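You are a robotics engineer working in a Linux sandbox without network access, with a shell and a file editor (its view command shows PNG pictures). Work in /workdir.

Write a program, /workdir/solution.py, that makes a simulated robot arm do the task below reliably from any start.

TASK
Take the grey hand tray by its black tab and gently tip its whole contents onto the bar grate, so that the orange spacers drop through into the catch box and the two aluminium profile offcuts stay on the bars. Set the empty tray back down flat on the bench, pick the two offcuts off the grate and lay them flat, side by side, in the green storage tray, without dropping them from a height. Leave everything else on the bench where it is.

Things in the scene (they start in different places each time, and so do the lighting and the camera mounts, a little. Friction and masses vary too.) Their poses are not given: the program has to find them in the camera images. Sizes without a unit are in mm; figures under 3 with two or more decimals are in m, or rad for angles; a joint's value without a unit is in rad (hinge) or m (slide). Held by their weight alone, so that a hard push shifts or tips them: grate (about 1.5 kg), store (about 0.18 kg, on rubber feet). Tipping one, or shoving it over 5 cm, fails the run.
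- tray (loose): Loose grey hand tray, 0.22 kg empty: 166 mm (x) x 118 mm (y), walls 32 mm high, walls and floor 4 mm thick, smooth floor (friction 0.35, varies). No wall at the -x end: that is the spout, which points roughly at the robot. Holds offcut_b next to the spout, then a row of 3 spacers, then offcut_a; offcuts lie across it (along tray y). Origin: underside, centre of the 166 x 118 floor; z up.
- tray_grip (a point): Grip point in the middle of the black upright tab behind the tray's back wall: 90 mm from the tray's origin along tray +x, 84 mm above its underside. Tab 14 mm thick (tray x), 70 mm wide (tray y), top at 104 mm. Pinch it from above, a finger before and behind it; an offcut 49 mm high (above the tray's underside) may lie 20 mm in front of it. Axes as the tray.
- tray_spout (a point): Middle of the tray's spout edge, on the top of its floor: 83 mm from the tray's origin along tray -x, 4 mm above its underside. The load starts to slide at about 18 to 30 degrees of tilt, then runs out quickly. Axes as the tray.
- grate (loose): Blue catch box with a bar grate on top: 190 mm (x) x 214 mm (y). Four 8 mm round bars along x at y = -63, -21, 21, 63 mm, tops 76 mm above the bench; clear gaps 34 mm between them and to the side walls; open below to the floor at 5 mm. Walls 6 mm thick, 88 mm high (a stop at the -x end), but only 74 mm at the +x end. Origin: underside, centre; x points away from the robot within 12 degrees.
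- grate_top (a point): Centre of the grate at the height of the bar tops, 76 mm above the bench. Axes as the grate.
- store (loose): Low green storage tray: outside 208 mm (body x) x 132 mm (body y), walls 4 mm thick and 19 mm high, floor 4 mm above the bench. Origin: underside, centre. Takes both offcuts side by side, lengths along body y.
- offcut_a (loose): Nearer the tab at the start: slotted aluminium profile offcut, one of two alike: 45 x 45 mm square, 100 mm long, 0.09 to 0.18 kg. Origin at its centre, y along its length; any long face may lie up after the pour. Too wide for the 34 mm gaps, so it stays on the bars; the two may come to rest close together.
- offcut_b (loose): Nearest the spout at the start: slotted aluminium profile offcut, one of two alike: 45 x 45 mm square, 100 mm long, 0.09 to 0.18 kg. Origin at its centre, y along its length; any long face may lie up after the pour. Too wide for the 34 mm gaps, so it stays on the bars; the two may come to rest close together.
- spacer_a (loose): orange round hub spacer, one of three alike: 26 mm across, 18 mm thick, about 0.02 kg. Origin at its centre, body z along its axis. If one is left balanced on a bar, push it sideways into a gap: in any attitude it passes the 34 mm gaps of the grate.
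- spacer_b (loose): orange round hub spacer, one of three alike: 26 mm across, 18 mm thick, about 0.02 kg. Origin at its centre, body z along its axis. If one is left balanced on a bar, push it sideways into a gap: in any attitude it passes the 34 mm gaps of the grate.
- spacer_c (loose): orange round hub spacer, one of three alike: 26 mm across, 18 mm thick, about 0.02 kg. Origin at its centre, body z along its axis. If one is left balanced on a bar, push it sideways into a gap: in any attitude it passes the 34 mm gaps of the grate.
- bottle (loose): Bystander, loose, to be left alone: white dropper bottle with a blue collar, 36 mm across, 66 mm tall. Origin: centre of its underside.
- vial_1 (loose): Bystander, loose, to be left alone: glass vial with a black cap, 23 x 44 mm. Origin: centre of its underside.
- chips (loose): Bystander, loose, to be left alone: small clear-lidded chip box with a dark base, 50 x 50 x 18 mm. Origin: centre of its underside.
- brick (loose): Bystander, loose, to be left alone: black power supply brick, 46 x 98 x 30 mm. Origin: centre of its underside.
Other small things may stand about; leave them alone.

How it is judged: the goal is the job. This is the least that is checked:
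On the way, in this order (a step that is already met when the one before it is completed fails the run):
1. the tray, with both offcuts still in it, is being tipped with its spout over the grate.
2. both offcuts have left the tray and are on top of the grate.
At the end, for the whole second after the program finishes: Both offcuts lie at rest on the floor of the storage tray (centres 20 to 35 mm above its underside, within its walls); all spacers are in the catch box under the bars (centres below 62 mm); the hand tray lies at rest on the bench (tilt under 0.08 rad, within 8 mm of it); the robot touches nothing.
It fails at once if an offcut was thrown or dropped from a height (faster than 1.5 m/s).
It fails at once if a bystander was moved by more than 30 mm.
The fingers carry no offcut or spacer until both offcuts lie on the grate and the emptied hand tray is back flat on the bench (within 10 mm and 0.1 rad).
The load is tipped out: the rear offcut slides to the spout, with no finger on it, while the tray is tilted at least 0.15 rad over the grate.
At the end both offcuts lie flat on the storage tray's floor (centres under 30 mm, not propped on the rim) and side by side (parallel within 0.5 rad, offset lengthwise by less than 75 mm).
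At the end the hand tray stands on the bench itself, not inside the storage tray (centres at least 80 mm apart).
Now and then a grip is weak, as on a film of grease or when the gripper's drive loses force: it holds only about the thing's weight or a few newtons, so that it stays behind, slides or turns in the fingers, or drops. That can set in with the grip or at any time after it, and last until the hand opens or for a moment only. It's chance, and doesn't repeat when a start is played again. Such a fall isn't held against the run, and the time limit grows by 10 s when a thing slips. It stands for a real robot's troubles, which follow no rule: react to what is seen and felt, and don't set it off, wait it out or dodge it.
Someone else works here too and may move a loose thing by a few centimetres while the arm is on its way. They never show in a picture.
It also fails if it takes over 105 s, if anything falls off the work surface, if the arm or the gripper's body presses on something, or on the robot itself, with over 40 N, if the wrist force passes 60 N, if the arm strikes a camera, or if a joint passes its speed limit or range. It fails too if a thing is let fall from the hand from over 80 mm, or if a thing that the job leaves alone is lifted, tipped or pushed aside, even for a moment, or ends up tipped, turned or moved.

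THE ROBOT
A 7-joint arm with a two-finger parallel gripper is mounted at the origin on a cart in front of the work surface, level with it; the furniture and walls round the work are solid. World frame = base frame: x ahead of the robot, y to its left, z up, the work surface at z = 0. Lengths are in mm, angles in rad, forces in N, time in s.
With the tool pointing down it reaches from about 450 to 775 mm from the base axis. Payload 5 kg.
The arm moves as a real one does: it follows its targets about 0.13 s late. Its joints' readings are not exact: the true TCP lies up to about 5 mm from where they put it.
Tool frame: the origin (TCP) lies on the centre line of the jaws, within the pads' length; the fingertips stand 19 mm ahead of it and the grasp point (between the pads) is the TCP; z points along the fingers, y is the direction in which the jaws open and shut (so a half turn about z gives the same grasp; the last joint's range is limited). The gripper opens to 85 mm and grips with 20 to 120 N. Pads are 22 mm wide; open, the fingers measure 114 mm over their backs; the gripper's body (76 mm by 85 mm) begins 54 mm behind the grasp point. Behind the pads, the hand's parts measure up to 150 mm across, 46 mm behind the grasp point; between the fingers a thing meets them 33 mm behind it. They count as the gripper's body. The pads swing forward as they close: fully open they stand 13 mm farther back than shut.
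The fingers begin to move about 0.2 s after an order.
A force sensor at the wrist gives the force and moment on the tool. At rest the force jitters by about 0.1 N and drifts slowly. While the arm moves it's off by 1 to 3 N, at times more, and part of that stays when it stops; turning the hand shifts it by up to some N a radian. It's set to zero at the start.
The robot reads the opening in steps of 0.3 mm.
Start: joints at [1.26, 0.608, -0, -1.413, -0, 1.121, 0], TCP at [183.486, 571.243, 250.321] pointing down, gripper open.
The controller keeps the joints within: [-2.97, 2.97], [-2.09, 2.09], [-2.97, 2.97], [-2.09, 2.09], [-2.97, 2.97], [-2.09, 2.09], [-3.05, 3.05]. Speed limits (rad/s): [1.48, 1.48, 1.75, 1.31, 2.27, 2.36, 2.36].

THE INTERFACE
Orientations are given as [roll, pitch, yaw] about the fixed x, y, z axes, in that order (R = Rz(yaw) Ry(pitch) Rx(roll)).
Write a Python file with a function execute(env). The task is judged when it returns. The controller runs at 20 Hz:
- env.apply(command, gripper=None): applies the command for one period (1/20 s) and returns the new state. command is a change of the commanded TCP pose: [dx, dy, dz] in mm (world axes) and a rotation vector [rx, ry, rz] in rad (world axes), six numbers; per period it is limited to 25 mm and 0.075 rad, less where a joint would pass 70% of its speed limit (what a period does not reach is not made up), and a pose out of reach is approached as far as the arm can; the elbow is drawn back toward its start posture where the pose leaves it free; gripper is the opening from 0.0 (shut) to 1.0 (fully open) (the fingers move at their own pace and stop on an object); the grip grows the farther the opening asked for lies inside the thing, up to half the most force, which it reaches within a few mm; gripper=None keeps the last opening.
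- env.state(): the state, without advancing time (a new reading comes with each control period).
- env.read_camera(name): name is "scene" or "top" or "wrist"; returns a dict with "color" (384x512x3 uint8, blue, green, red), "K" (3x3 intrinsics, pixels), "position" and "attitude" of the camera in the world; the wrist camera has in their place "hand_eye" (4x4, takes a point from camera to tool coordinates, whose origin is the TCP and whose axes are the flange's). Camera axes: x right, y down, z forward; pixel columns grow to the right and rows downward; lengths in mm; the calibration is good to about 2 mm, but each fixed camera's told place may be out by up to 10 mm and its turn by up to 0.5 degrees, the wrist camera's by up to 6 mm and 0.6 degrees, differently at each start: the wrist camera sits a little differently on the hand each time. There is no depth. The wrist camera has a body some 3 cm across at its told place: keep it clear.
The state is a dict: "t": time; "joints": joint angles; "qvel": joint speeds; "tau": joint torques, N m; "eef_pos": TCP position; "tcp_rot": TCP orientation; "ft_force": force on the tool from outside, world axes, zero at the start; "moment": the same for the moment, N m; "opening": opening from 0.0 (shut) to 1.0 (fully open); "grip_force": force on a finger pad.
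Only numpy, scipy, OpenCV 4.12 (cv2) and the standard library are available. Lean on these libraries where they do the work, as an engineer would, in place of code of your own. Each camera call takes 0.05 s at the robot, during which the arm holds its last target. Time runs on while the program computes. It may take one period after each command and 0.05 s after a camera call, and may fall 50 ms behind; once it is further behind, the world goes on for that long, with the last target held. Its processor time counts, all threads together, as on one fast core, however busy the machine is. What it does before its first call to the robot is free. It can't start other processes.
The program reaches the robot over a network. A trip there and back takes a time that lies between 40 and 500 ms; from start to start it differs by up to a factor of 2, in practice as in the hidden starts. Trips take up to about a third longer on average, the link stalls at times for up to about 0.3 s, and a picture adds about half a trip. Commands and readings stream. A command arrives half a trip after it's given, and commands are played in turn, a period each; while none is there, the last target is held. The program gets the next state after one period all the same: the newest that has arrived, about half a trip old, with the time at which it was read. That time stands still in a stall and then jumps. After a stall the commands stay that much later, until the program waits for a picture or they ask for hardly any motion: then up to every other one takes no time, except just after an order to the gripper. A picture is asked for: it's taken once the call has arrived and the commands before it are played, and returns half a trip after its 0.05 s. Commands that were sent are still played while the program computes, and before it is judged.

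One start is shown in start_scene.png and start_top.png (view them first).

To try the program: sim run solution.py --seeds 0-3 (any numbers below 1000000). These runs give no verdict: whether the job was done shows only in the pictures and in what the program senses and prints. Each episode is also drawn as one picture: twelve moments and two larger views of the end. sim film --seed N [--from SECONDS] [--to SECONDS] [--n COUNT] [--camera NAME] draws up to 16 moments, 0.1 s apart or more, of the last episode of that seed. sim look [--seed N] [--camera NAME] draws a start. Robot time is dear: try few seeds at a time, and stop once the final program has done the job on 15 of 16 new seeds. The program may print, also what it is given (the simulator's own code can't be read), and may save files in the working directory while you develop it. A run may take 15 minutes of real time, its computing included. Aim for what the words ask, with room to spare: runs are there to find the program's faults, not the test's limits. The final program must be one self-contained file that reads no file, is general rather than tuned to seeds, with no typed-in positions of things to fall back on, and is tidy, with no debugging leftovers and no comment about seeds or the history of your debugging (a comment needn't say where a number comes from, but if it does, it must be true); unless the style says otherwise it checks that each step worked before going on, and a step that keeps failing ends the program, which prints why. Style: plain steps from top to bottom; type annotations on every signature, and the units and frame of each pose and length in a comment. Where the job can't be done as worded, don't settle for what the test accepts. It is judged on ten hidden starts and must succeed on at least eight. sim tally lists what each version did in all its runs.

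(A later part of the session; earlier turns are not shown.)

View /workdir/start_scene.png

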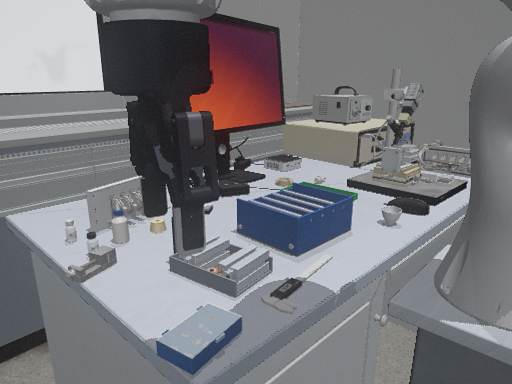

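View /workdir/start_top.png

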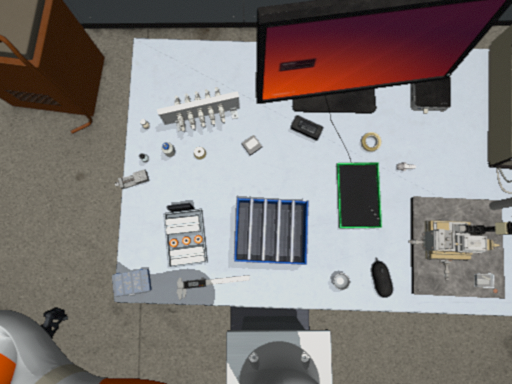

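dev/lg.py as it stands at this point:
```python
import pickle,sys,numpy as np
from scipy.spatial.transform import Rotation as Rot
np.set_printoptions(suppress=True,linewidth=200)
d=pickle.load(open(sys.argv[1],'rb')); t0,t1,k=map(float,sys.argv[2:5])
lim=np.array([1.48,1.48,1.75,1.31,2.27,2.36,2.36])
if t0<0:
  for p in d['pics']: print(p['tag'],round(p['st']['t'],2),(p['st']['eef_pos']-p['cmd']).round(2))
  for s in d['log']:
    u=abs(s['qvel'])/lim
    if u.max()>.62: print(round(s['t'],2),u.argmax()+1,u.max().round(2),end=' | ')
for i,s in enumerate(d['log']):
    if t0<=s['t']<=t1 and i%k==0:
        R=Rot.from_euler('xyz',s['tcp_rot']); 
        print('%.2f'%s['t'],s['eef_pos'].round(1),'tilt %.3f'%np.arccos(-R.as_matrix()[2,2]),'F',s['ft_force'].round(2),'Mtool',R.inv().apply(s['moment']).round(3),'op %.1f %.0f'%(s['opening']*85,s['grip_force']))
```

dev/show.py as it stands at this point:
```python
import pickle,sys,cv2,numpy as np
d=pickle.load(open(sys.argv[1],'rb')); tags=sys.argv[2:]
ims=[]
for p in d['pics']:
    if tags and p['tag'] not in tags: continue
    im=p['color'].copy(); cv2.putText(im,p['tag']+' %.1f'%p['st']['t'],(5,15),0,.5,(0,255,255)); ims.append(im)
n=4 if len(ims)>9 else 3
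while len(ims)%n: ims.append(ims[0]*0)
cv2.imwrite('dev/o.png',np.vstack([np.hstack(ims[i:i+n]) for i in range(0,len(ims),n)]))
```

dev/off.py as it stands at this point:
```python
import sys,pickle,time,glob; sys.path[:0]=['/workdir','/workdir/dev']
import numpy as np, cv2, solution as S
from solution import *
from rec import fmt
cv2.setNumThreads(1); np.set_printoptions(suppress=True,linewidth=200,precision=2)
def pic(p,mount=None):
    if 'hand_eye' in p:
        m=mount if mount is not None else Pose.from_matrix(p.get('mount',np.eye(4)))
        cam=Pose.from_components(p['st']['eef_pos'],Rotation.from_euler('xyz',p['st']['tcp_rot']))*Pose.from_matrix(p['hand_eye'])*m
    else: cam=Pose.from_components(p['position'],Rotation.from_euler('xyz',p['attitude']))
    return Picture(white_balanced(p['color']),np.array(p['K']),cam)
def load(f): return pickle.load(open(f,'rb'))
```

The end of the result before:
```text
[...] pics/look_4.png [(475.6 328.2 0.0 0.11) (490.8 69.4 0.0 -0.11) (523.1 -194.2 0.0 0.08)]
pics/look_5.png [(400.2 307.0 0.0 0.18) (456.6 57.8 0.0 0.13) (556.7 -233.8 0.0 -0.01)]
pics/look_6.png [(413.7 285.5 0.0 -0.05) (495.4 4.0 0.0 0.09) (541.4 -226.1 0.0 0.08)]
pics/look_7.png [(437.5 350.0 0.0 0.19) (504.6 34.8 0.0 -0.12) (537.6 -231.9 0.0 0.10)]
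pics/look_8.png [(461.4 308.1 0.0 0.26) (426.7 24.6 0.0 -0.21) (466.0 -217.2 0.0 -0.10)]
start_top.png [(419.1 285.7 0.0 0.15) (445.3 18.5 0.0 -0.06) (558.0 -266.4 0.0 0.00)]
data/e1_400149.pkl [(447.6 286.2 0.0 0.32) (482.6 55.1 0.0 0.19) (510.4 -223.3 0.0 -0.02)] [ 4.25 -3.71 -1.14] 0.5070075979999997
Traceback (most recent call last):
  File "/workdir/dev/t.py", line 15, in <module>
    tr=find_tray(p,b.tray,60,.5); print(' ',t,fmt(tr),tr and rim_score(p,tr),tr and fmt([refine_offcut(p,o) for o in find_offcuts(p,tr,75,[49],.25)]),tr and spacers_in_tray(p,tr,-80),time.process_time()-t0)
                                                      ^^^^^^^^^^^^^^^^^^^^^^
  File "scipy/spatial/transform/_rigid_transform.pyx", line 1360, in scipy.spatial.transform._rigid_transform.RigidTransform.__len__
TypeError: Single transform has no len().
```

```bash
cd /workdir; sed -i 's/tr and /tr is not None and /g' dev/t.py; python3 dev/t.py | tail -n +10
```

```text
data/e1_400149.pkl [(447.6 286.2 0.0 0.32) (482.6 55.1 0.0 0.19) (510.4 -223.3 0.0 -0.02)] [ 4.25 -3.71 -1.14] 0.6075610710000001
  tray_hi (463.3 281.4 0.0 0.30) 0.7435420155525208 [[0.64 (502.0 293.5 49.0 0.30)] [0.55 (409.7 262.0 49.0 0.30)]] True 0.43481568999999975
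  tray_lo (464.1 279.1 0.0 0.31) 0.5102888941764832 [[0.55 (501.5 292.9 49.0 0.30)]] True 0.3763696900000002
  tray_hi2 (463.6 280.7 0.0 0.30) 0.7360634803771973 [[0.61 (501.5 292.5 49.0 0.29)] [0.54 (410.4 262.2 49.0 0.30)]] True 0.3793542900000002
  store_hi [(521.8 -238.1 1.5 -0.02) n=174] 0.13344071999999985
data/e1_377572.pkl [(473.8 307.2 -3.0 0.29) (459.7 32.5 -3.0 -0.18) (491.1 -208.4 -3.0 -0.09)] [-0.66 -5.72 -1.75] 0.5771231089999995
  tray_hi (494.6 316.4 -3.0 0.29) 0.7794008255004883 [[0.81 (443.2 299.9 46.0 0.29)] [0.81 (537.6 327.1 46.0 0.30)]] True 0.4112554599999996
  tray_lo (495.7 315.2 -3.0 0.29) 0.6867444515228271 [[0.76 (537.3 325.4 46.0 0.30)] [0.70 (443.1 299.8 46.0 0.29)]] True 0.3855064600000002
  tray_hi2 (494.6 316.4 -3.0 0.29) 0.7714458703994751 [[0.80 (443.2 299.9 46.0 0.29)] [0.75 (537.1 326.2 46.0 0.29)]] True 0.3565421500000001
  store_hi [(506.7 -207.5 -1.0 -0.08) n=174] 0.11949457999999957
data/e2_389927.pkl [(439.1 317.6 -1.9 0.09) (467.7 22.5 -1.9 -0.16) (551.8 -219.8 -1.9 -0.11)] [ 0.44 -5.6  -1.71] 0.49595551999999987
  grate_90 [[0.50 (477.9 6.4 119.1 1.40)]] 0.5117166799999993
  tray (442.1 318.1 -1.9 0.08) 0.6891680359840393 [[0.81 (483.1 322.5 47.1 0.08)] [0.72 (389.0 315.2 47.1 0.07)]] True 0.44948853999999994
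  pre (442.2 317.3 -1.9 0.08) 0.660777747631073 [[0.64 (481.6 322.4 47.1 0.09)] [0.56 (387.5 314.4 47.1 0.07)]] True 0.48699818900000036
    over 0 0 [(466.6 23.0 -1.9 -0.16) n=92]
    over 30 0 [(466.6 23.0 -1.9 -0.16) n=92]
    over -30 0 [(466.6 23.0 -1.9 -0.16) n=92]
    over 0 30 [(466.6 23.0 -1.9 -0.16) n=93]
    over 0 -30 [(466.6 23.0 -1.9 -0.16) n=93]
    over 25 25 [(466.6 23.0 -1.9 -0.16) n=92]
    over -25 -25 [(466.6 23.0 -1.9 -0.16) n=92]
    w1 0 0 [(467.5 23.1 -1.9 -0.16) n=61]
    w1 30 0 [(467.5 23.1 -1.9 -0.16) n=61]
    w1 -30 0 too little of the grate or the store is in view
    w1 0 30 [(467.6 23.1 -1.9 -0.16) n=61]
    w1 0 -30 the outline of the grate or the store does not fit the picture
    w1 25 25 [(467.5 23.1 -1.9 -0.16) n=61]
    w1 -25 -25 [(467.6 23.1 -1.9 -0.16) n=61]
  after [[0.75 (392.6 31.6 119.1 0.18)] [0.75 (451.8 77.8 119.1 0.90)]] 0.603146520000001
  after_b [[0.84 (393.5 31.0 119.1 0.18)] [0.73 (452.4 77.3 119.1 0.90)]] 0.5698940639999996
  after_a [[0.74 (392.6 31.6 119.1 0.18)] [0.75 (451.8 77.8 119.1 0.90)]] 0.49300603300000034
data/e2_400149.pkl [(447.6 286.2 0.0 0.32) (482.7 55.2 0.0 0.19) (510.4 -223.3 0.0 -0.02)] [ 3.47 -2.38 -0.73] 0.5303349510000004
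  grate_90 [] 0.30202214000000005
  tray (463.9 279.9 0.0 0.31) 0.7515015602111816 [[0.61 (501.5 292.9 49.0 0.31)]] True 0.33424195999999995
  pre (464.1 279.1 0.0 0.31) 0.583965003490448 [[0.57 (501.0 292.0 49.0 0.31)]] True 0.38249680999999924
    over 0 0 [(481.5 54.5 0.0 0.19) n=88]
    over 30 0 [(481.5 54.5 0.0 0.19) n=88]
    over -30 0 [(481.5 54.5 0.0 0.19) n=88]
    over 0 30 [(481.5 54.5 0.0 0.19) n=88]
    over 0 -30 [(481.5 54.5 0.0 0.19) n=88]
    over 25 25 [(481.5 54.5 0.0 0.19) n=88]
    over -25 -25 [(481.5 54.5 0.0 0.19) n=88]
    w1 0 0 [(482.0 54.5 0.0 0.19) n=54]
    w1 30 0 [(482.0 54.5 0.0 0.19) n=54]
    w1 -30 0 too little of the grate or the store is in view
    w1 0 30 [(482.0 54.6 0.0 0.19) n=54]
    w1 0 -30 [(482.0 54.6 0.0 0.19) n=54]
    w1 25 25 [(482.0 54.5 0.0 0.19) n=54]
    w1 -25 -25 [(482.0 54.6 0.0 0.19) n=54]
  after [[0.64 (415.8 41.6 121.0 0.19)] [0.64 (475.4 54.7 121.0 0.50)]] 0.5633314990000002
  after_b [[0.65 (416.7 41.0 121.0 0.18)] [0.67 (476.4 54.4 121.0 0.51)]] 0.5396303319999998
  after_a [[0.62 (475.4 54.7 121.0 0.49)] [0.65 (416.0 40.8 121.0 0.19)]] 0.538142839999999
```

```bash
cd /workdir; cat > dev/tr.py <<'E'
import pickle,sys
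for k in sys.argv[1:]:
    print('=====',k); print('\n'.join(pickle.load(open(f'/workdir/data/r_{k}.pkl','rb'))['trace']))
E
time sim run dev/rec.py --seeds 3-4
```

```text
seed 3: ran (6.29 s)
  peaks (forces smoothed over 0.04 s; joint_speed as a share of its limit): {'wrist_N': 0.74, 'joint_speed': 0.37}; upsets: ['grate was moved 25 mm at 2.3 s']
  printed:
    Stopped: the arm does not come to rest.
    saved 404712 pictures 5 mount [0. 0. 0.]
seed 4: stopped at 44.88 s: the force at the wrist passed 60 N (44.88 s, 0.57 s of it while the program computed)
  peaks (forces smoothed over 0.04 s; joint_speed as a share of its limit): {'wrist_N': 60.24, 'joint_speed': 0.47}
  printed:
    saved 403159 pictures 16 mount [ 1.5 -0.7 -0.2]
seed 3 drawn, picture: /workdir/pics/film_10_3.png
seed 4 drawn, picture: /workdir/pics/film_10_4.png
2 run

real	1m56.136s
user	0m0.070s
sys	0m0.009s
```

```bash
cd /workdir; python3 dev/tr.py 403159; python3 -c "
import pickle,numpy as np
np.set_printoptions(suppress=True,precision=3,linewidth=200)
for k in ('404712','403159'):
  d=pickle.load(open(f'data/r_{k}.pkl','rb'))
  for p in d['pics'][:8]: print(p['tag'],p['st']['t'],p['st']['qvel'],p['st']['eef_pos']-p['cmd'])
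"; python3 dev/lg.py data/r_403159.pkl 34 45 2; python3 dev/show.py data/r_403159.pkl
```

View /workdir/dev/o.png

```text
===== 403159
   0.2 survey_from_above -> [(472.6 307.7 0.0 0.26) (496.4 34.6 0.0 -0.18) (533.3 -235.7 0.0 -0.08)]
   4.3 fit_box -> [(506.5 34.1 -5.9 -0.16) n=196]
   5.8 fit_box -> [(506.6 32.8 -5.7 -0.16) n=188]
   7.4 fit_box -> [(507.3 31.8 -5.3 -0.16) n=185]
   7.4 calibrate_wrist_camera -> None
   9.1 rim_score -> 0.80
   9.1 find_tray -> (490.5 310.7 -6.0 0.28)
   9.1 refine_offcut -> [0.80 (528.7 324.4 43.0 0.26)]
   9.2 refine_offcut -> [0.73 (437.6 299.4 43.0 0.27)]
   9.2 spacers_in_tray -> True
   9.2 inspect_tray -> [2 True]
  10.4 rim_score -> 0.59
  10.4 find_tray -> (491.1 311.1 -6.0 0.26)
  13.9 pick_up_tray -> None
  16.9 fit_box -> [(506.3 33.3 -6.0 -0.16) n=66]
  19.4 lower_spout -> 81.00
  22.2 spacers_in_tray -> False
  28.0 pour -> None
  33.0 put_tray_down -> None
  34.8 rim_score -> 0.82
  34.8 find_tray -> (490.2 308.9 -6.0 0.29)
  34.8 refine_offcut -> [0.49 (445.1 302.0 43.0 0.31)]
  34.8 spacers_in_tray -> False
  34.8 inspect_tray -> [1 False]
  36.1 rim_score -> 0.71
  36.1 find_tray -> (491.6 309.5 -6.0 0.28)
  39.5 pick_up_tray -> None
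  42.6 fit_box -> [(506.5 33.3 -6.0 -0.16) n=68]
0_survey_from_above 0.1417 [-0.     0.001 -0.001  0.001 -0.004 -0.003 -0.001] [ 0.003 -0.004  0.003]
1_calibrate_wrist_camera 3.5917 [-0.039 -0.006  0.048  0.002 -0.016  0.001  0.014] [-0.012  0.014 -0.006]
2_calibrate_wrist_camera 4.0583 [-0.036 -0.004  0.043  0.001 -0.011 -0.002  0.015] [-0.001 -0.004 -0.002]
3_calibrate_wrist_camera 4.5 [-0.033  0.     0.04  -0.002 -0.014 -0.002  0.01 ] [ 0.002 -0.001 -0.003]
4_calibrate_wrist_camera 4.95 [-0.026 -0.001  0.034 -0.    -0.014 -0.003  0.01 ] [ 0.004  0.003 -0.002]
0_survey_from_above 0.225 [-0.    -0.001  0.001 -0.    -0.001  0.002  0.   ] [-0.    -0.002 -0.001]
1_calibrate_wrist_camera 3.5667 [-0.028 -0.003  0.033  0.004 -0.012  0.003  0.015] [-0.008 -0.002 -0.007]
2_calibrate_wrist_camera 4.2417 [-0.001 -0.002  0.003  0.001 -0.    -0.001  0.002] [ 0.01  -0.04   0.003]
3_calibrate_wrist_camera 5.7583 [-0.012  0.002  0.013 -0.002 -0.009  0.004 -0.002] [-0.001 -0.014 -0.001]
4_calibrate_wrist_camera 7.3 [ 0.006  0.002 -0.003  0.002  0.001 -0.001 -0.001] [ 0.001 -0.004  0.003]
5_inspect_tray 9.0333 [ 0.014 -0.003 -0.017  0.001  0.012 -0.003 -0.007] [-0.003 -0.025  0.008]
6_pick_up_tray 10.425 [ 0.008 -0.001 -0.016  0.     0.011  0.002 -0.002] [-0.022 -0.024  0.013]
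7_pick_up_tray 12.9 [ 0.001  0.001 -0.004 -0.003  0.003  0.003 -0.005] [-0.071 -0.058 -0.226]
34.13 [558.8 309.  162.4] tilt 0.000 F [-0.35 -1.06  0.46] Mtool [ 0.033 -0.055 -0.006] op 50.0 0
34.22 [556.9 306.6 164. ] tilt 0.000 F [ 2.15  1.92 -1.33] Mtool [-0.126  0.09   0.003] op 50.0 0
34.34 [548.8 294.9 171.8] tilt 0.000 F [ 0.31 -0.53 -0.58] Mtool [-0.014  0.008  0.   ] op 50.0 0
34.98 [536.6 277.2 184. ] tilt 0.000 F [ 0.72 -0.14 -0.17] Mtool [-0.022 -0.011  0.005] op 50.0 0
35.08 [536.6 277.2 184. ] tilt 0.000 F [ 0.61 -0.39  0.09] Mtool [-0.01  -0.019 -0.009] op 50.0 0
35.17 [537.2 277.9 183.3] tilt 0.000 F [-0.3  -0.67  0.93] Mtool [ 0.025 -0.04  -0.004] op 50.0 0
35.27 [540.3 282.2 178.9] tilt 0.000 F [-0.15 -1.01  0.73] Mtool [ 0.031 -0.054 -0.005] op 53.5 0
35.34 [544.8 288.7 172.6] tilt 0.000 F [-0.58 -1.11 -0.17] Mtool [ 0.034 -0.053  0.002] op 64.1 0
35.48 [556.  304.9 156.4] tilt 0.000 F [0.11 0.02 0.46] Mtool [-0.017 -0.006 -0.   ] op 70.1 0
35.56 [563.3 315.6 145.5] tilt 0.000 F [ 1.27  0.21 -0.49] Mtool [-0.04   0.009 -0.003] op 70.1 0
35.66 [570.5 326.3 134.6] tilt 0.000 F [ 1.24  1.49 -0.53] Mtool [-0.058  0.031  0.005] op 70.1 0
35.75 [574.4 332.1 128.7] tilt 0.000 F [ 1.32  1.37 -0.96] Mtool [-0.077  0.036 -0.002] op 70.1 0
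36.17 [576.4 334.8 126. ] tilt 0.000 F [ 0.75 -0.03 -0.06] Mtool [-0.016  0.013 -0.014] op 70.1 0
36.27 [576.4 334.8 126. ] tilt 0.000 F [0.63 0.23 0.21] Mtool [-0.024 -0.001  0.003] op 70.1 0
36.34 [576.4 334.8 125.5] tilt 0.000 F [0.43 0.34 0.73] Mtool [-0.016 -0.007 -0.017] op 70.1 0
36.45 [576.5 334.9 121.2] tilt 0.000 F [ 0.59 -0.03  1.  ] Mtool [-0.025 -0.019  0.001] op 70.1 0
36.57 [576.5 334.8 111.4] tilt 0.000 F [0.68 0.1  0.79] Mtool [-0.03  -0.015 -0.016] op 70.1 0
36.64 [576.5 334.8 103.6] tilt 0.000 F [0.23 0.3  0.99] Mtool [-0.034 -0.006  0.   ] op 70.1 0
36.74 [576.4 334.8  92.4] tilt 0.000 F [ 1.3  -0.76 -0.62] Mtool [-0.025 -0.01   0.   ] op 70.1 0
36.83 [576.3 334.8  84.1] tilt 0.000 F [ 0.89 -0.21 -1.27] Mtool [-0.032 -0.018  0.001] op 70.1 0
36.96 [576.3 334.7  79. ] tilt 0.000 F [ 0.9   0.03 -0.53] Mtool [-0.028 -0.009 -0.004] op 70.1 0
37.07 [576.3 334.8  78.2] tilt 0.000 F [ 1.    0.18 -0.52] Mtool [-0.029 -0.01   0.005] op 70.1 0
37.16 [576.4 334.8  78. ] tilt 0.000 F [ 0.58  0.03 -0.44] Mtool [-0.025  0.006  0.012] op 68.6 0
37.25 [576.4 334.8  78. ] tilt 0.000 F [ 0.69 -0.13 -0.4 ] Mtool [-0.025 -0.008 -0.015] op 55.9 0
37.27 [576.4 334.8  78. ] tilt 0.000 F [ 0.72  0.06 -0.28] Mtool [-0.023 -0.007 -0.009] op 53.5 0
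37.27 [576.4 334.8  78. ] tilt 0.000 F [ 0.72  0.06 -0.28] Mtool [-0.023 -0.007 -0.009] op 53.5 0
37.57 [576.5 334.8  78.1] tilt 0.000 F [0.67 0.62 1.33] Mtool [-0.154  0.076 -0.002] op 13.3 59
37.67 [576.5 334.9  78.1] tilt 0.000 F [0.94 0.29 1.54] Mtool [-0.202  0.038 -0.005] op 13.3 59
37.76 [576.5 334.9  78.1] tilt 0.000 F [0.8  0.52 1.61] Mtool [-0.194  0.055 -0.009] op 13.3 59
37.86 [576.4 334.8  78.2] tilt 0.000 F [ 0.39 -0.03 -2.76] Mtool [-0.123 -0.005 -0.005] op 13.3 58
37.97 [576.3 334.7  79.8] tilt 0.000 F [ 0.55  0.02 -2.98] Mtool [-0.123 -0.002  0.003] op 13.3 58
38.07 [576.3 334.7  82.9] tilt 0.000 F [ 0.68 -0.38 -2.14] Mtool [-0.117 -0.011 -0.005] op 13.3 58
38.15 [576.4 334.8  85.6] tilt 0.000 F [ 0.38 -0.22 -1.5 ] Mtool [-0.12  -0.005 -0.015] op 13.3 58
38.58 [576.3 334.8  87.9] tilt 0.000 F [ 1.08 -0.45 -2.08] Mtool [-0.114 -0.025 -0.002] op 13.3 58
38.68 [576.3 334.8  87.9] tilt 0.000 F [ 0.76 -0.44 -2.12] Mtool [-0.125 -0.021 -0.002] op 13.3 58
38.77 [576.3 334.8  87.9] tilt 0.000 F [ 0.86 -0.14 -2.47] Mtool [-0.143 -0.016  0.01 ] op 13.3 58
38.83 [576.3 334.7  88.5] tilt 0.000 F [ 0.34 -0.36 -3.07] Mtool [-0.122 -0.01  -0.004] op 13.3 58
38.98 [576.2 334.7  95.6] tilt 0.001 F [ 0.25 -0.61 -3.53] Mtool [-0.116 -0.011 -0.002] op 13.3 58
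39.08 [576.4 334.8 103.8] tilt 0.000 F [ 0.57 -0.71 -3.24] Mtool [-0.133 -0.008 -0.006] op 13.3 58
39.18 [576.3 334.7 116.6] tilt 0.001 F [-0.16  0.13 -3.02] Mtool [-0.125  0.001 -0.003] op 13.3 58
39.27 [576.4 334.8 131.8] tilt 0.000 F [ 0.4   0.77 -3.48] Mtool [-0.126 -0.023 -0.009] op 13.3 58
39.38 [576.4 334.8 150.2] tilt 0.000 F [ 0.54 -0.11 -1.8 ] Mtool [-0.117 -0.012 -0.003] op 13.3 58
39.48 [576.5 334.9 168.5] tilt 0.000 F [ 0.5  -0.35 -2.53] Mtool [-0.126 -0.003 -0.003] op 13.3 58
39.58 [576.5 334.9 184.9] tilt 0.000 F [ 1.86 -0.26 -1.96] Mtool [-0.147 -0.013 -0.002] op 13.3 58
39.67 [576.5 334.9 197.8] tilt 0.000 F [ 0.83 -0.11 -0.69] Mtool [-0.111 -0.017 -0.006] op 13.3 58
39.77 [576.5 334.8 205.9] tilt 0.000 F [ 0.29  0.62 -1.34] Mtool [-0.116 -0.002 -0.015] op 13.3 58
39.88 [576.5 334.5 209. ] tilt 0.000 F [ 0.4   0.71 -1.86] Mtool [-0.128  0.027 -0.006] op 13.3 58
39.98 [576.9 332.5 209.8] tilt 0.001 F [ 0.44  0.79 -2.04] Mtool [-0.11   0.036  0.002] op 13.3 58
40.08 [577.8 328.1 210.1] tilt 0.002 F [ 0.25  0.97 -2.39] Mtool [-0.114  0.033 -0.005] op 13.3 58
40.18 [579.4 321.3 210.6] tilt 0.004 F [ 0.08  0.81 -2.67] Mtool [-0.124  0.038 -0.005] op 13.3 58
40.19 [579.6 320.6 210.6] tilt 0.004 F [ 0.28  0.71 -2.41] Mtool [-0.124  0.04  -0.01 ] op 13.3 58
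40.38 [584.1 300.6 211.7] tilt 0.011 F [ 0.27  0.42 -1.85] Mtool [-0.084  0.002 -0.006] op 13.3 58
40.48 [586.2 290.9 212.2] tilt 0.014 F [ 0.12  1.   -2.48] Mtool [-0.095  0.102 -0.008] op 13.3 58
40.58 [588.7 278.9 212.8] tilt 0.017 F [ 0.53  1.3  -2.47] Mtool [-0.099  0.072  0.001] op 13.3 58
40.67 [591.8 264.4 213.6] tilt 0.022 F [ 0.85  0.49 -2.14] Mtool [-0.091  0.029 -0.002] op 13.3 58
40.78 [595.7 245.4 214.6] tilt 0.028 F [ 0.43  0.09 -1.93] Mtool [-0.079  0.01  -0.001] op 13.3 58
40.88 [599.4 226.4 215.6] tilt 0.034 F [ 0.34  0.24 -2.4 ] Mtool [-0.07   0.003  0.003] op 13.3 58
40.98 [603.1 206.6 216.7] tilt 0.040 F [ 0.55  0.28 -1.29] Mtool [-0.054  0.017 -0.005] op 13.3 58
41.08 [606.8 186.3 217.8] tilt 0.046 F [-0.55  0.49 -2.98] Mtool [-0.048  0.022 -0.006] op 13.3 58
41.18 [610.4 165.7 218.9] tilt 0.053 F [ 0.36  0.25 -1.83] Mtool [-0.032  0.002 -0.003] op 13.3 58
41.27 [613.3 148.7 219.8] tilt 0.058 F [ 1.62 -0.79 -1.94] Mtool [-0.04   0.019 -0.016] op 13.3 58
41.38 [616.8 127.  220.9] tilt 0.065 F [ 0.99  0.05 -2.04] Mtool [-0.01  -0.003  0.004] op 13.3 58
41.48 [620.  106.2 222. ] tilt 0.071 F [ 0.89 -0.69 -2.24] Mtool [-0.016 -0.011  0.004] op 13.3 58
41.58 [622.4  89.7 222.8] tilt 0.076 F [ 0.76 -0.29 -1.75] Mtool [ 0.003 -0.03  -0.004] op 13.3 58
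41.67 [624.8  72.9 223.7] tilt 0.081 F [-0.84  0.39 -2.05] Mtool [ 0.023 -0.016 -0.001] op 13.3 58
41.76 [626.5  60.3 224.4] tilt 0.085 F [ 0.2   0.39 -1.74] Mtool [ 0.013 -0.004 -0.014] op 13.3 58
41.88 [628.6  44.8 225.1] tilt 0.090 F [ 0.23  0.03 -1.44] Mtool [ 0.022 -0.024 -0.005] op 13.3 58
41.98 [630.   33.7 225.7] tilt 0.094 F [ 0.56  0.4  -1.55] Mtool [ 0.02  -0.022 -0.009] op 13.3 58
42.05 [630.8  27.  226. ] tilt 0.096 F [ 0.17 -0.26 -2.06] Mtool [ 0.029 -0.022 -0.004] op 13.3 58
42.17 [631.8  18.8 226.5] tilt 0.098 F [ 0.65 -0.63 -1.91] Mtool [ 0.024 -0.028 -0.013] op 13.3 58
42.65 [632.5  13.2 226.7] tilt 0.100 F [ 0.58 -0.03 -2.11] Mtool [ 0.042 -0.005  0.   ] op 13.3 58
42.77 [632.5  13.2 226.7] tilt 0.100 F [ 0.55 -0.03 -2.16] Mtool [ 0.045  0.005 -0.007] op 13.3 58
42.86 [632.5  13.2 226.7] tilt 0.100 F [ 0.66  0.09 -2.06] Mtool [ 0.05  -0.003 -0.002] op 13.3 58
42.98 [633.7  13.  226.7] tilt 0.102 F [ 0.    0.09 -2.38] Mtool [0.082 0.005 0.009] op 13.3 58
43.07 [636.4  12.6 226.5] tilt 0.106 F [ 0.15  0.58 -1.94] Mtool [ 0.076  0.006 -0.006] op 13.3 58
43.14 [639.5  12.1 226.2] tilt 0.112 F [-0.5   0.02 -2.31] Mtool [0.123 0.004 0.003] op 13.3 58
43.25 [646.6  11.  225.6] tilt 0.123 F [-0.17 -0.28 -2.98] Mtool [ 0.125  0.014 -0.008] op 13.3 58
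43.35 [654.8   9.7 225. ] tilt 0.137 F [-0.37 -0.14 -2.33] Mtool [ 0.141  0.008 -0.008] op 13.3 58
43.48 [666.1   7.9 224. ] tilt 0.156 F [-0.06  0.17  0.1 ] Mtool [ 0.639 -0.034 -0.009] op 13.3 59
43.58 [674.5   6.6 223.3] tilt 0.170 F [-1.7   0.19 10.59] Mtool [ 2.596 -0.104 -0.009] op 13.3 64
43.67 [681.9   5.4 222.8] tilt 0.182 F [-3.88  0.9  15.44] Mtool [ 3.564 -0.088 -0.001] op 13.3 82
43.77 [686.9   4.6 222.4] tilt 0.190 F [-3.52  0.58 18.13] Mtool [ 4.184 -0.104  0.007] op 13.3 96
43.88 [690.3   4.1 222.2] tilt 0.196 F [-4.03  0.58 20.61] Mtool [ 4.595 -0.092  0.003] op 13.3 105
44.28 [691.6   3.8 222.2] tilt 0.198 F [-4.8   1.05 21.72] Mtool [ 4.789 -0.137 -0.026] op 13.3 108
44.39 [691.6   3.9 222.2] tilt 0.198 F [-4.92  0.93 21.91] Mtool [ 4.797 -0.154 -0.042] op 13.3 108
44.49 [691.6   3.9 222. ] tilt 0.198 F [-4.8   1.16 22.28] Mtool [ 4.82  -0.128 -0.007] op 13.3 109
44.59 [691.6   3.9 221.3] tilt 0.198 F [-3.99  0.85 25.18] Mtool [ 4.888 -0.113 -0.001] op 13.3 116
44.70 [692.    3.8 219.6] tilt 0.200 F [ 1.05  0.27 34.08] Mtool [ 4.483 -0.109 -0.007] op 13.3 133
```

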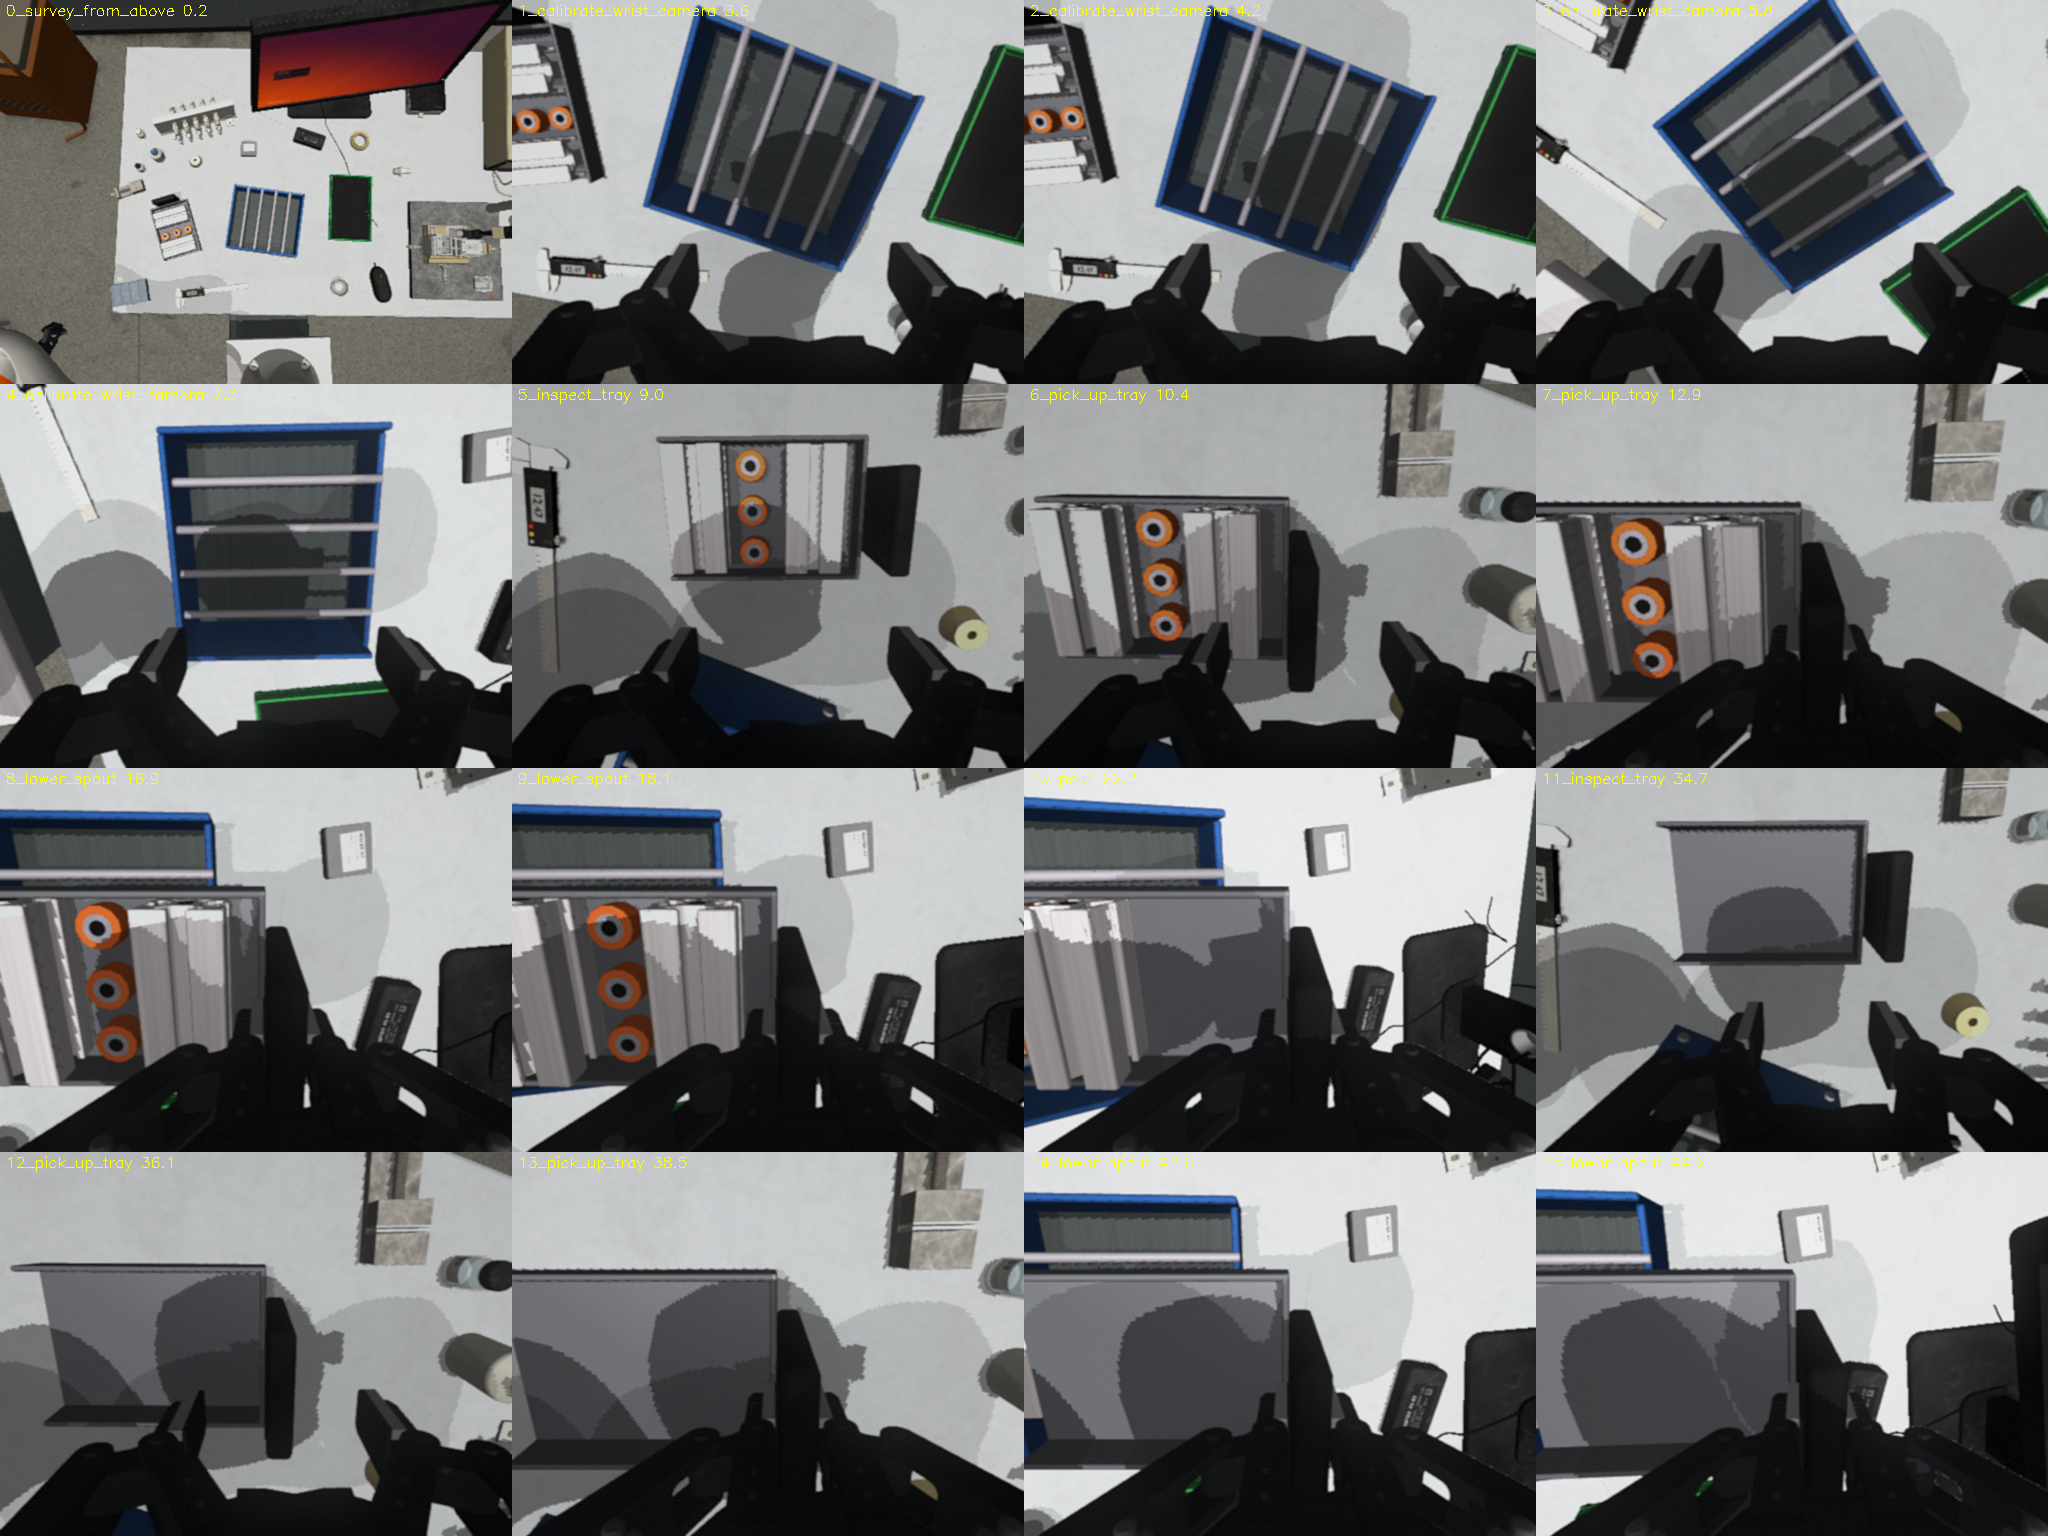

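```bash
cd /workdir; cat > dev/sets.py <<'E'
from off import *
def cases():
    class R:
        def look(s,n=None): return s.p.pop(0)
        def move(s,*a): pass
    out=[]
    for f in sorted(glob.glob('data/e1*')+glob.glob('data/e2*')):
        d={p['tag']:p for p in load(f)['pics']}; r=R()
        r.p=[pic(d[t]) for t in (['top','grate_0','grate_m','grate_hi'] if 'e1' in f else ['top','grate_0','grate_90','grate_90'])]
        b=survey_from_above(r); calibrate_wrist_camera(r,b)
        for t in d:
            p=pic(d[t],r.mount)
            if t in('tray','tray_hi'): out.append((f[5:]+t,p,find_tray(p,b.tray,60,.5),75,49,2))
            if t.startswith('after'): out.append((f[5:]+t,p,b.grate,100,121,2))
            if t in ('grate_90','grate_hi'): out.append((f[5:]+t,p,b.grate,100,121,0))
            if t=='store_hi': out.append((f[5:]+t,p,b.store,100,49,0))
    return out
E
cat > dev/t.py <<'E'
from sets import *
C=cases()
d=load('data/r_403159.pkl')['pics']
C+=[('r5',pic(d[5]),pose(490.5,310.7,-6,.28),75,49,2),('r11',pic(d[11]),pose(490.5,310.7,-6,.28),75,49,0),('r4',pic(d[4]),pose(506,33,-6,-.16),100,121,0)]
def comps(p,o):
    v=p.rectify(p.log_grey(),o,80,.75); ax,ay=edge_strength(v,.75); L=[(-47,47,1)]
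    f=lambda im,a,b: band_filter(im,a,b,.75)[80,80]
    lands=mirrored((7,21,1))
    return np.array([f(ax,[(-23.5,-21.5,1)],L),f(ax,[(21.5,23.5,1)],L),f(ax,[(-6,-4,1)],L),f(ax,[(4,6,1)],L),f(ay,lands,[(-51,-49,1)]),f(ay,lands,[(49,51,1)]),f(ax,[(-19,-9,1)],L),f(ax,[(9,19,1)],L),f(ay,lands,[(-46,46,1)]),f(v,[(-19,-9,1),(9,19,-1)],L),f(v,mirrored((0,4,1),(9,19,-1)),L),f(v,mirrored((9,19,1)),L)-np.percentile(p.log_grey(),90)])
for name,p,c,reach,top,n in C:
    print(name,n); keep=[]
    for s,r in search(p,p.log_grey(),offcut_score,c*pose(z=top),reach,np.arange(-1.57,1.57,.055),1.5):
        if any(overlap(outline(r),outline(k))>2500 for k in keep) or s<.42: continue
        keep.append(r); s2,o=refine_offcut(p,r); print('   ','T' if len(keep)<=n else 'F','%.2f %.2f'%(s,s2),comps(p,o))
E
python3 dev/t.py
```

```text
e1_377572.pkltray_hi 2
    T 0.86 0.81 [ 0.75  0.66  0.59  0.75  0.81  0.78  0.06  0.07  0.03 -0.   -0.47  0.1 ]
    T 0.83 0.81 [ 0.85  0.8   0.74  0.54  0.62  0.84  0.06  0.08  0.05  0.34 -0.35 -0.07]
    F 0.46 0.43 [ 0.39  0.75  0.06  0.81  0.67  0.65  0.38  0.06  0.16 -0.95 -0.62 -0.37]
e1_377572.pklgrate_hi 0
    F 0.64 0.56 [ 0.61  0.72  0.64  0.04  0.73  0.59  0.17  0.03  0.11  0.02  0.04 -0.85]
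    F 0.60 0.56 [ 0.71  0.8   0.73  0.61  0.57  0.55  0.46  0.04  0.08  0.38 -0.53 -0.68]
    F 0.52 0.47 [ 0.56  0.71  0.08  0.66  0.88  0.75  0.08  0.08  0.26  0.35  0.18 -1.27]
    F 0.44 0.36 [ 0.57  0.04  0.03  0.81  0.68  0.54  0.03  0.3   0.1  -0.1  -0.24 -0.8 ]
e1_377572.pklstore_hi 0
    F 0.48 0.45 [ 0.85  0.08  0.09  0.08  0.86  0.58  0.08  0.09  0.11 -0.01 -0.   -1.65]
    F 0.47 0.41 [ 0.08  0.61  0.08  0.09  0.86  0.61  0.09  0.09  0.1  -0.01  0.01 -1.64]
e1_400149.pkltray_hi 2
    T 0.66 0.64 [ 0.74  0.64  0.36  0.63  0.77  0.56  0.09  0.11  0.07 -0.11 -0.06 -0.14]
    T 0.57 0.55 [ 0.33  0.71  0.64  0.27  0.66  0.63  0.1   0.08  0.08  0.02 -0.08 -0.26]
e1_400149.pklgrate_hi 0
    F 0.48 0.41 [ 0.03  0.43  0.66  0.72  0.11  0.8   0.03  0.03  0.1   0.01  0.08 -0.76]
e1_400149.pklstore_hi 0
e2_389927.pklgrate_90 0
    F 0.56 0.50 [ 0.63  0.64  0.77  0.84  0.78  0.07  0.03  0.34  0.1  -0.21 -0.46 -0.79]
    F 0.54 0.51 [ 0.7   0.73  0.79  0.69  0.1   0.77  0.03  0.37  0.12 -0.21 -0.46 -0.74]
e2_389927.pkltray 2
    T 0.81 0.81 [ 0.83  0.77  0.45  0.77  0.83  0.79  0.12  0.13  0.03  0.   -0.14  0.07]
    T 0.74 0.72 [ 0.39  0.88  0.82  0.31  0.78  0.83  0.13  0.13  0.03 -0.01 -0.18  0.04]
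e2_389927.pklafter 2
    T 0.78 0.75 [ 0.69  0.85  0.8   0.3   0.78  0.72  0.13  0.13  0.02 -0.01 -0.27  0.04]
    T 0.76 0.75 [ 0.88  0.73  0.43  0.79  0.8   0.65  0.15  0.14  0.03 -0.04 -0.41  0.09]
    F 0.45 0.45 [ 0.03  0.84  0.27  0.69  0.53  0.34  0.04  0.12  0.04 -0.06 -0.58  0.  ]
    F 0.45 0.43 [ 0.34  0.44  0.33  0.85  0.75  0.7   0.29  0.13  0.16 -0.88 -0.65 -0.36]
e2_389927.pklafter_b 2
    T 0.85 0.85 [ 0.88  0.82  0.82  0.53  0.81  0.83  0.13  0.14  0.03 -0.02 -0.1   0.  ]
    T 0.76 0.73 [ 0.9   0.72  0.43  0.84  0.71  0.63  0.15  0.14  0.04 -0.04 -0.5   0.06]
e2_389927.pklafter_a 2
    T 0.79 0.74 [ 0.65  0.87  0.85  0.29  0.78  0.72  0.14  0.14  0.02 -0.   -0.51  0.02]
    T 0.74 0.75 [ 0.87  0.76  0.6   0.8   0.84  0.5   0.15  0.16  0.03 -0.03 -0.34  0.05]
    F 0.44 0.43 [ 0.02  0.85  0.18  0.65  0.49  0.32  0.02  0.13  0.03 -0.06 -0.46 -0.01]
e2_400149.pklgrate_90 0
e2_400149.pkltray 2
    T 0.61 0.61 [ 0.72  0.62  0.4   0.5   0.81  0.65  0.1   0.19  0.1  -0.16 -0.04 -0.36]
    T 0.52 0.53 [ 0.49  0.66  0.5   0.3   0.71  0.6   0.18  0.08  0.09  0.06 -0.04 -0.47]
    F 0.45 0.44 [ 0.56  0.61  0.29  0.26  0.6   0.72  0.17  0.14  0.16 -0.02 -0.05 -0.85]
e2_400149.pklafter 2
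    T 0.69 0.64 [ 0.46  0.69  0.59  0.24  0.67  0.75  0.08  0.08  0.03 -0.   -0.06 -0.56]
    T 0.67 0.64 [ 0.64  0.67  0.42  0.4   0.7   0.74  0.08  0.12  0.06 -0.06  0.03 -0.52]
    F 0.45 0.41 [ 0.27  0.15  0.57  0.23  0.85  0.7   0.07  0.21  0.1   0.07 -0.18 -0.59]
e2_400149.pklafter_b 2
    T 0.68 0.65 [ 0.49  0.62  0.52  0.33  0.69  0.82  0.08  0.08  0.03 -0.   -0.03 -0.54]
    T 0.67 0.67 [ 0.75  0.75  0.48  0.69  0.78  0.69  0.15  0.15  0.11 -0.23 -0.   -0.3 ]
    F 0.45 0.42 [ 0.36  0.45  0.6   0.28  0.63  0.59  0.08  0.18  0.12  0.06 -0.2  -0.57]
e2_400149.pklafter_a 2
    T 0.69 0.63 [ 0.54  0.64  0.54  0.32  0.62  0.71  0.09  0.08  0.03 -0.01 -0.04 -0.55]
    T 0.63 0.65 [ 0.7   0.7   0.74  0.46  0.62  0.71  0.2   0.08  0.08  0.11 -0.04 -0.5 ]
    F 0.46 0.42 [ 0.48  0.2   0.69  0.49  0.63  0.57  0.09  0.21  0.11  0.05 -0.2  -0.58]
r5 2
    T 0.81 0.80 [ 0.84  0.78  0.39  0.67  0.77  0.86  0.08  0.05  0.08 -0.08 -0.07 -0.03]
    T 0.70 0.73 [ 0.34  0.85  0.79  0.38  0.82  0.81  0.08  0.07  0.06  0.05 -0.18 -0.05]
r11 0
    F 0.53 0.49 [ 0.72  0.05  0.08  0.13  0.81  0.7   0.03  0.07  0.08  0.18  0.   -0.57]
    F 0.42 0.40 [ 0.28  0.81  0.03  0.03  0.79  0.1   0.04  0.06  0.06 -0.03  0.   -0.42]
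    F 0.42 0.38 [ 0.05  0.76  0.11  0.11  0.67  0.66  0.1   0.1   0.13 -0.15 -0.01 -0.61]
r4 0
```

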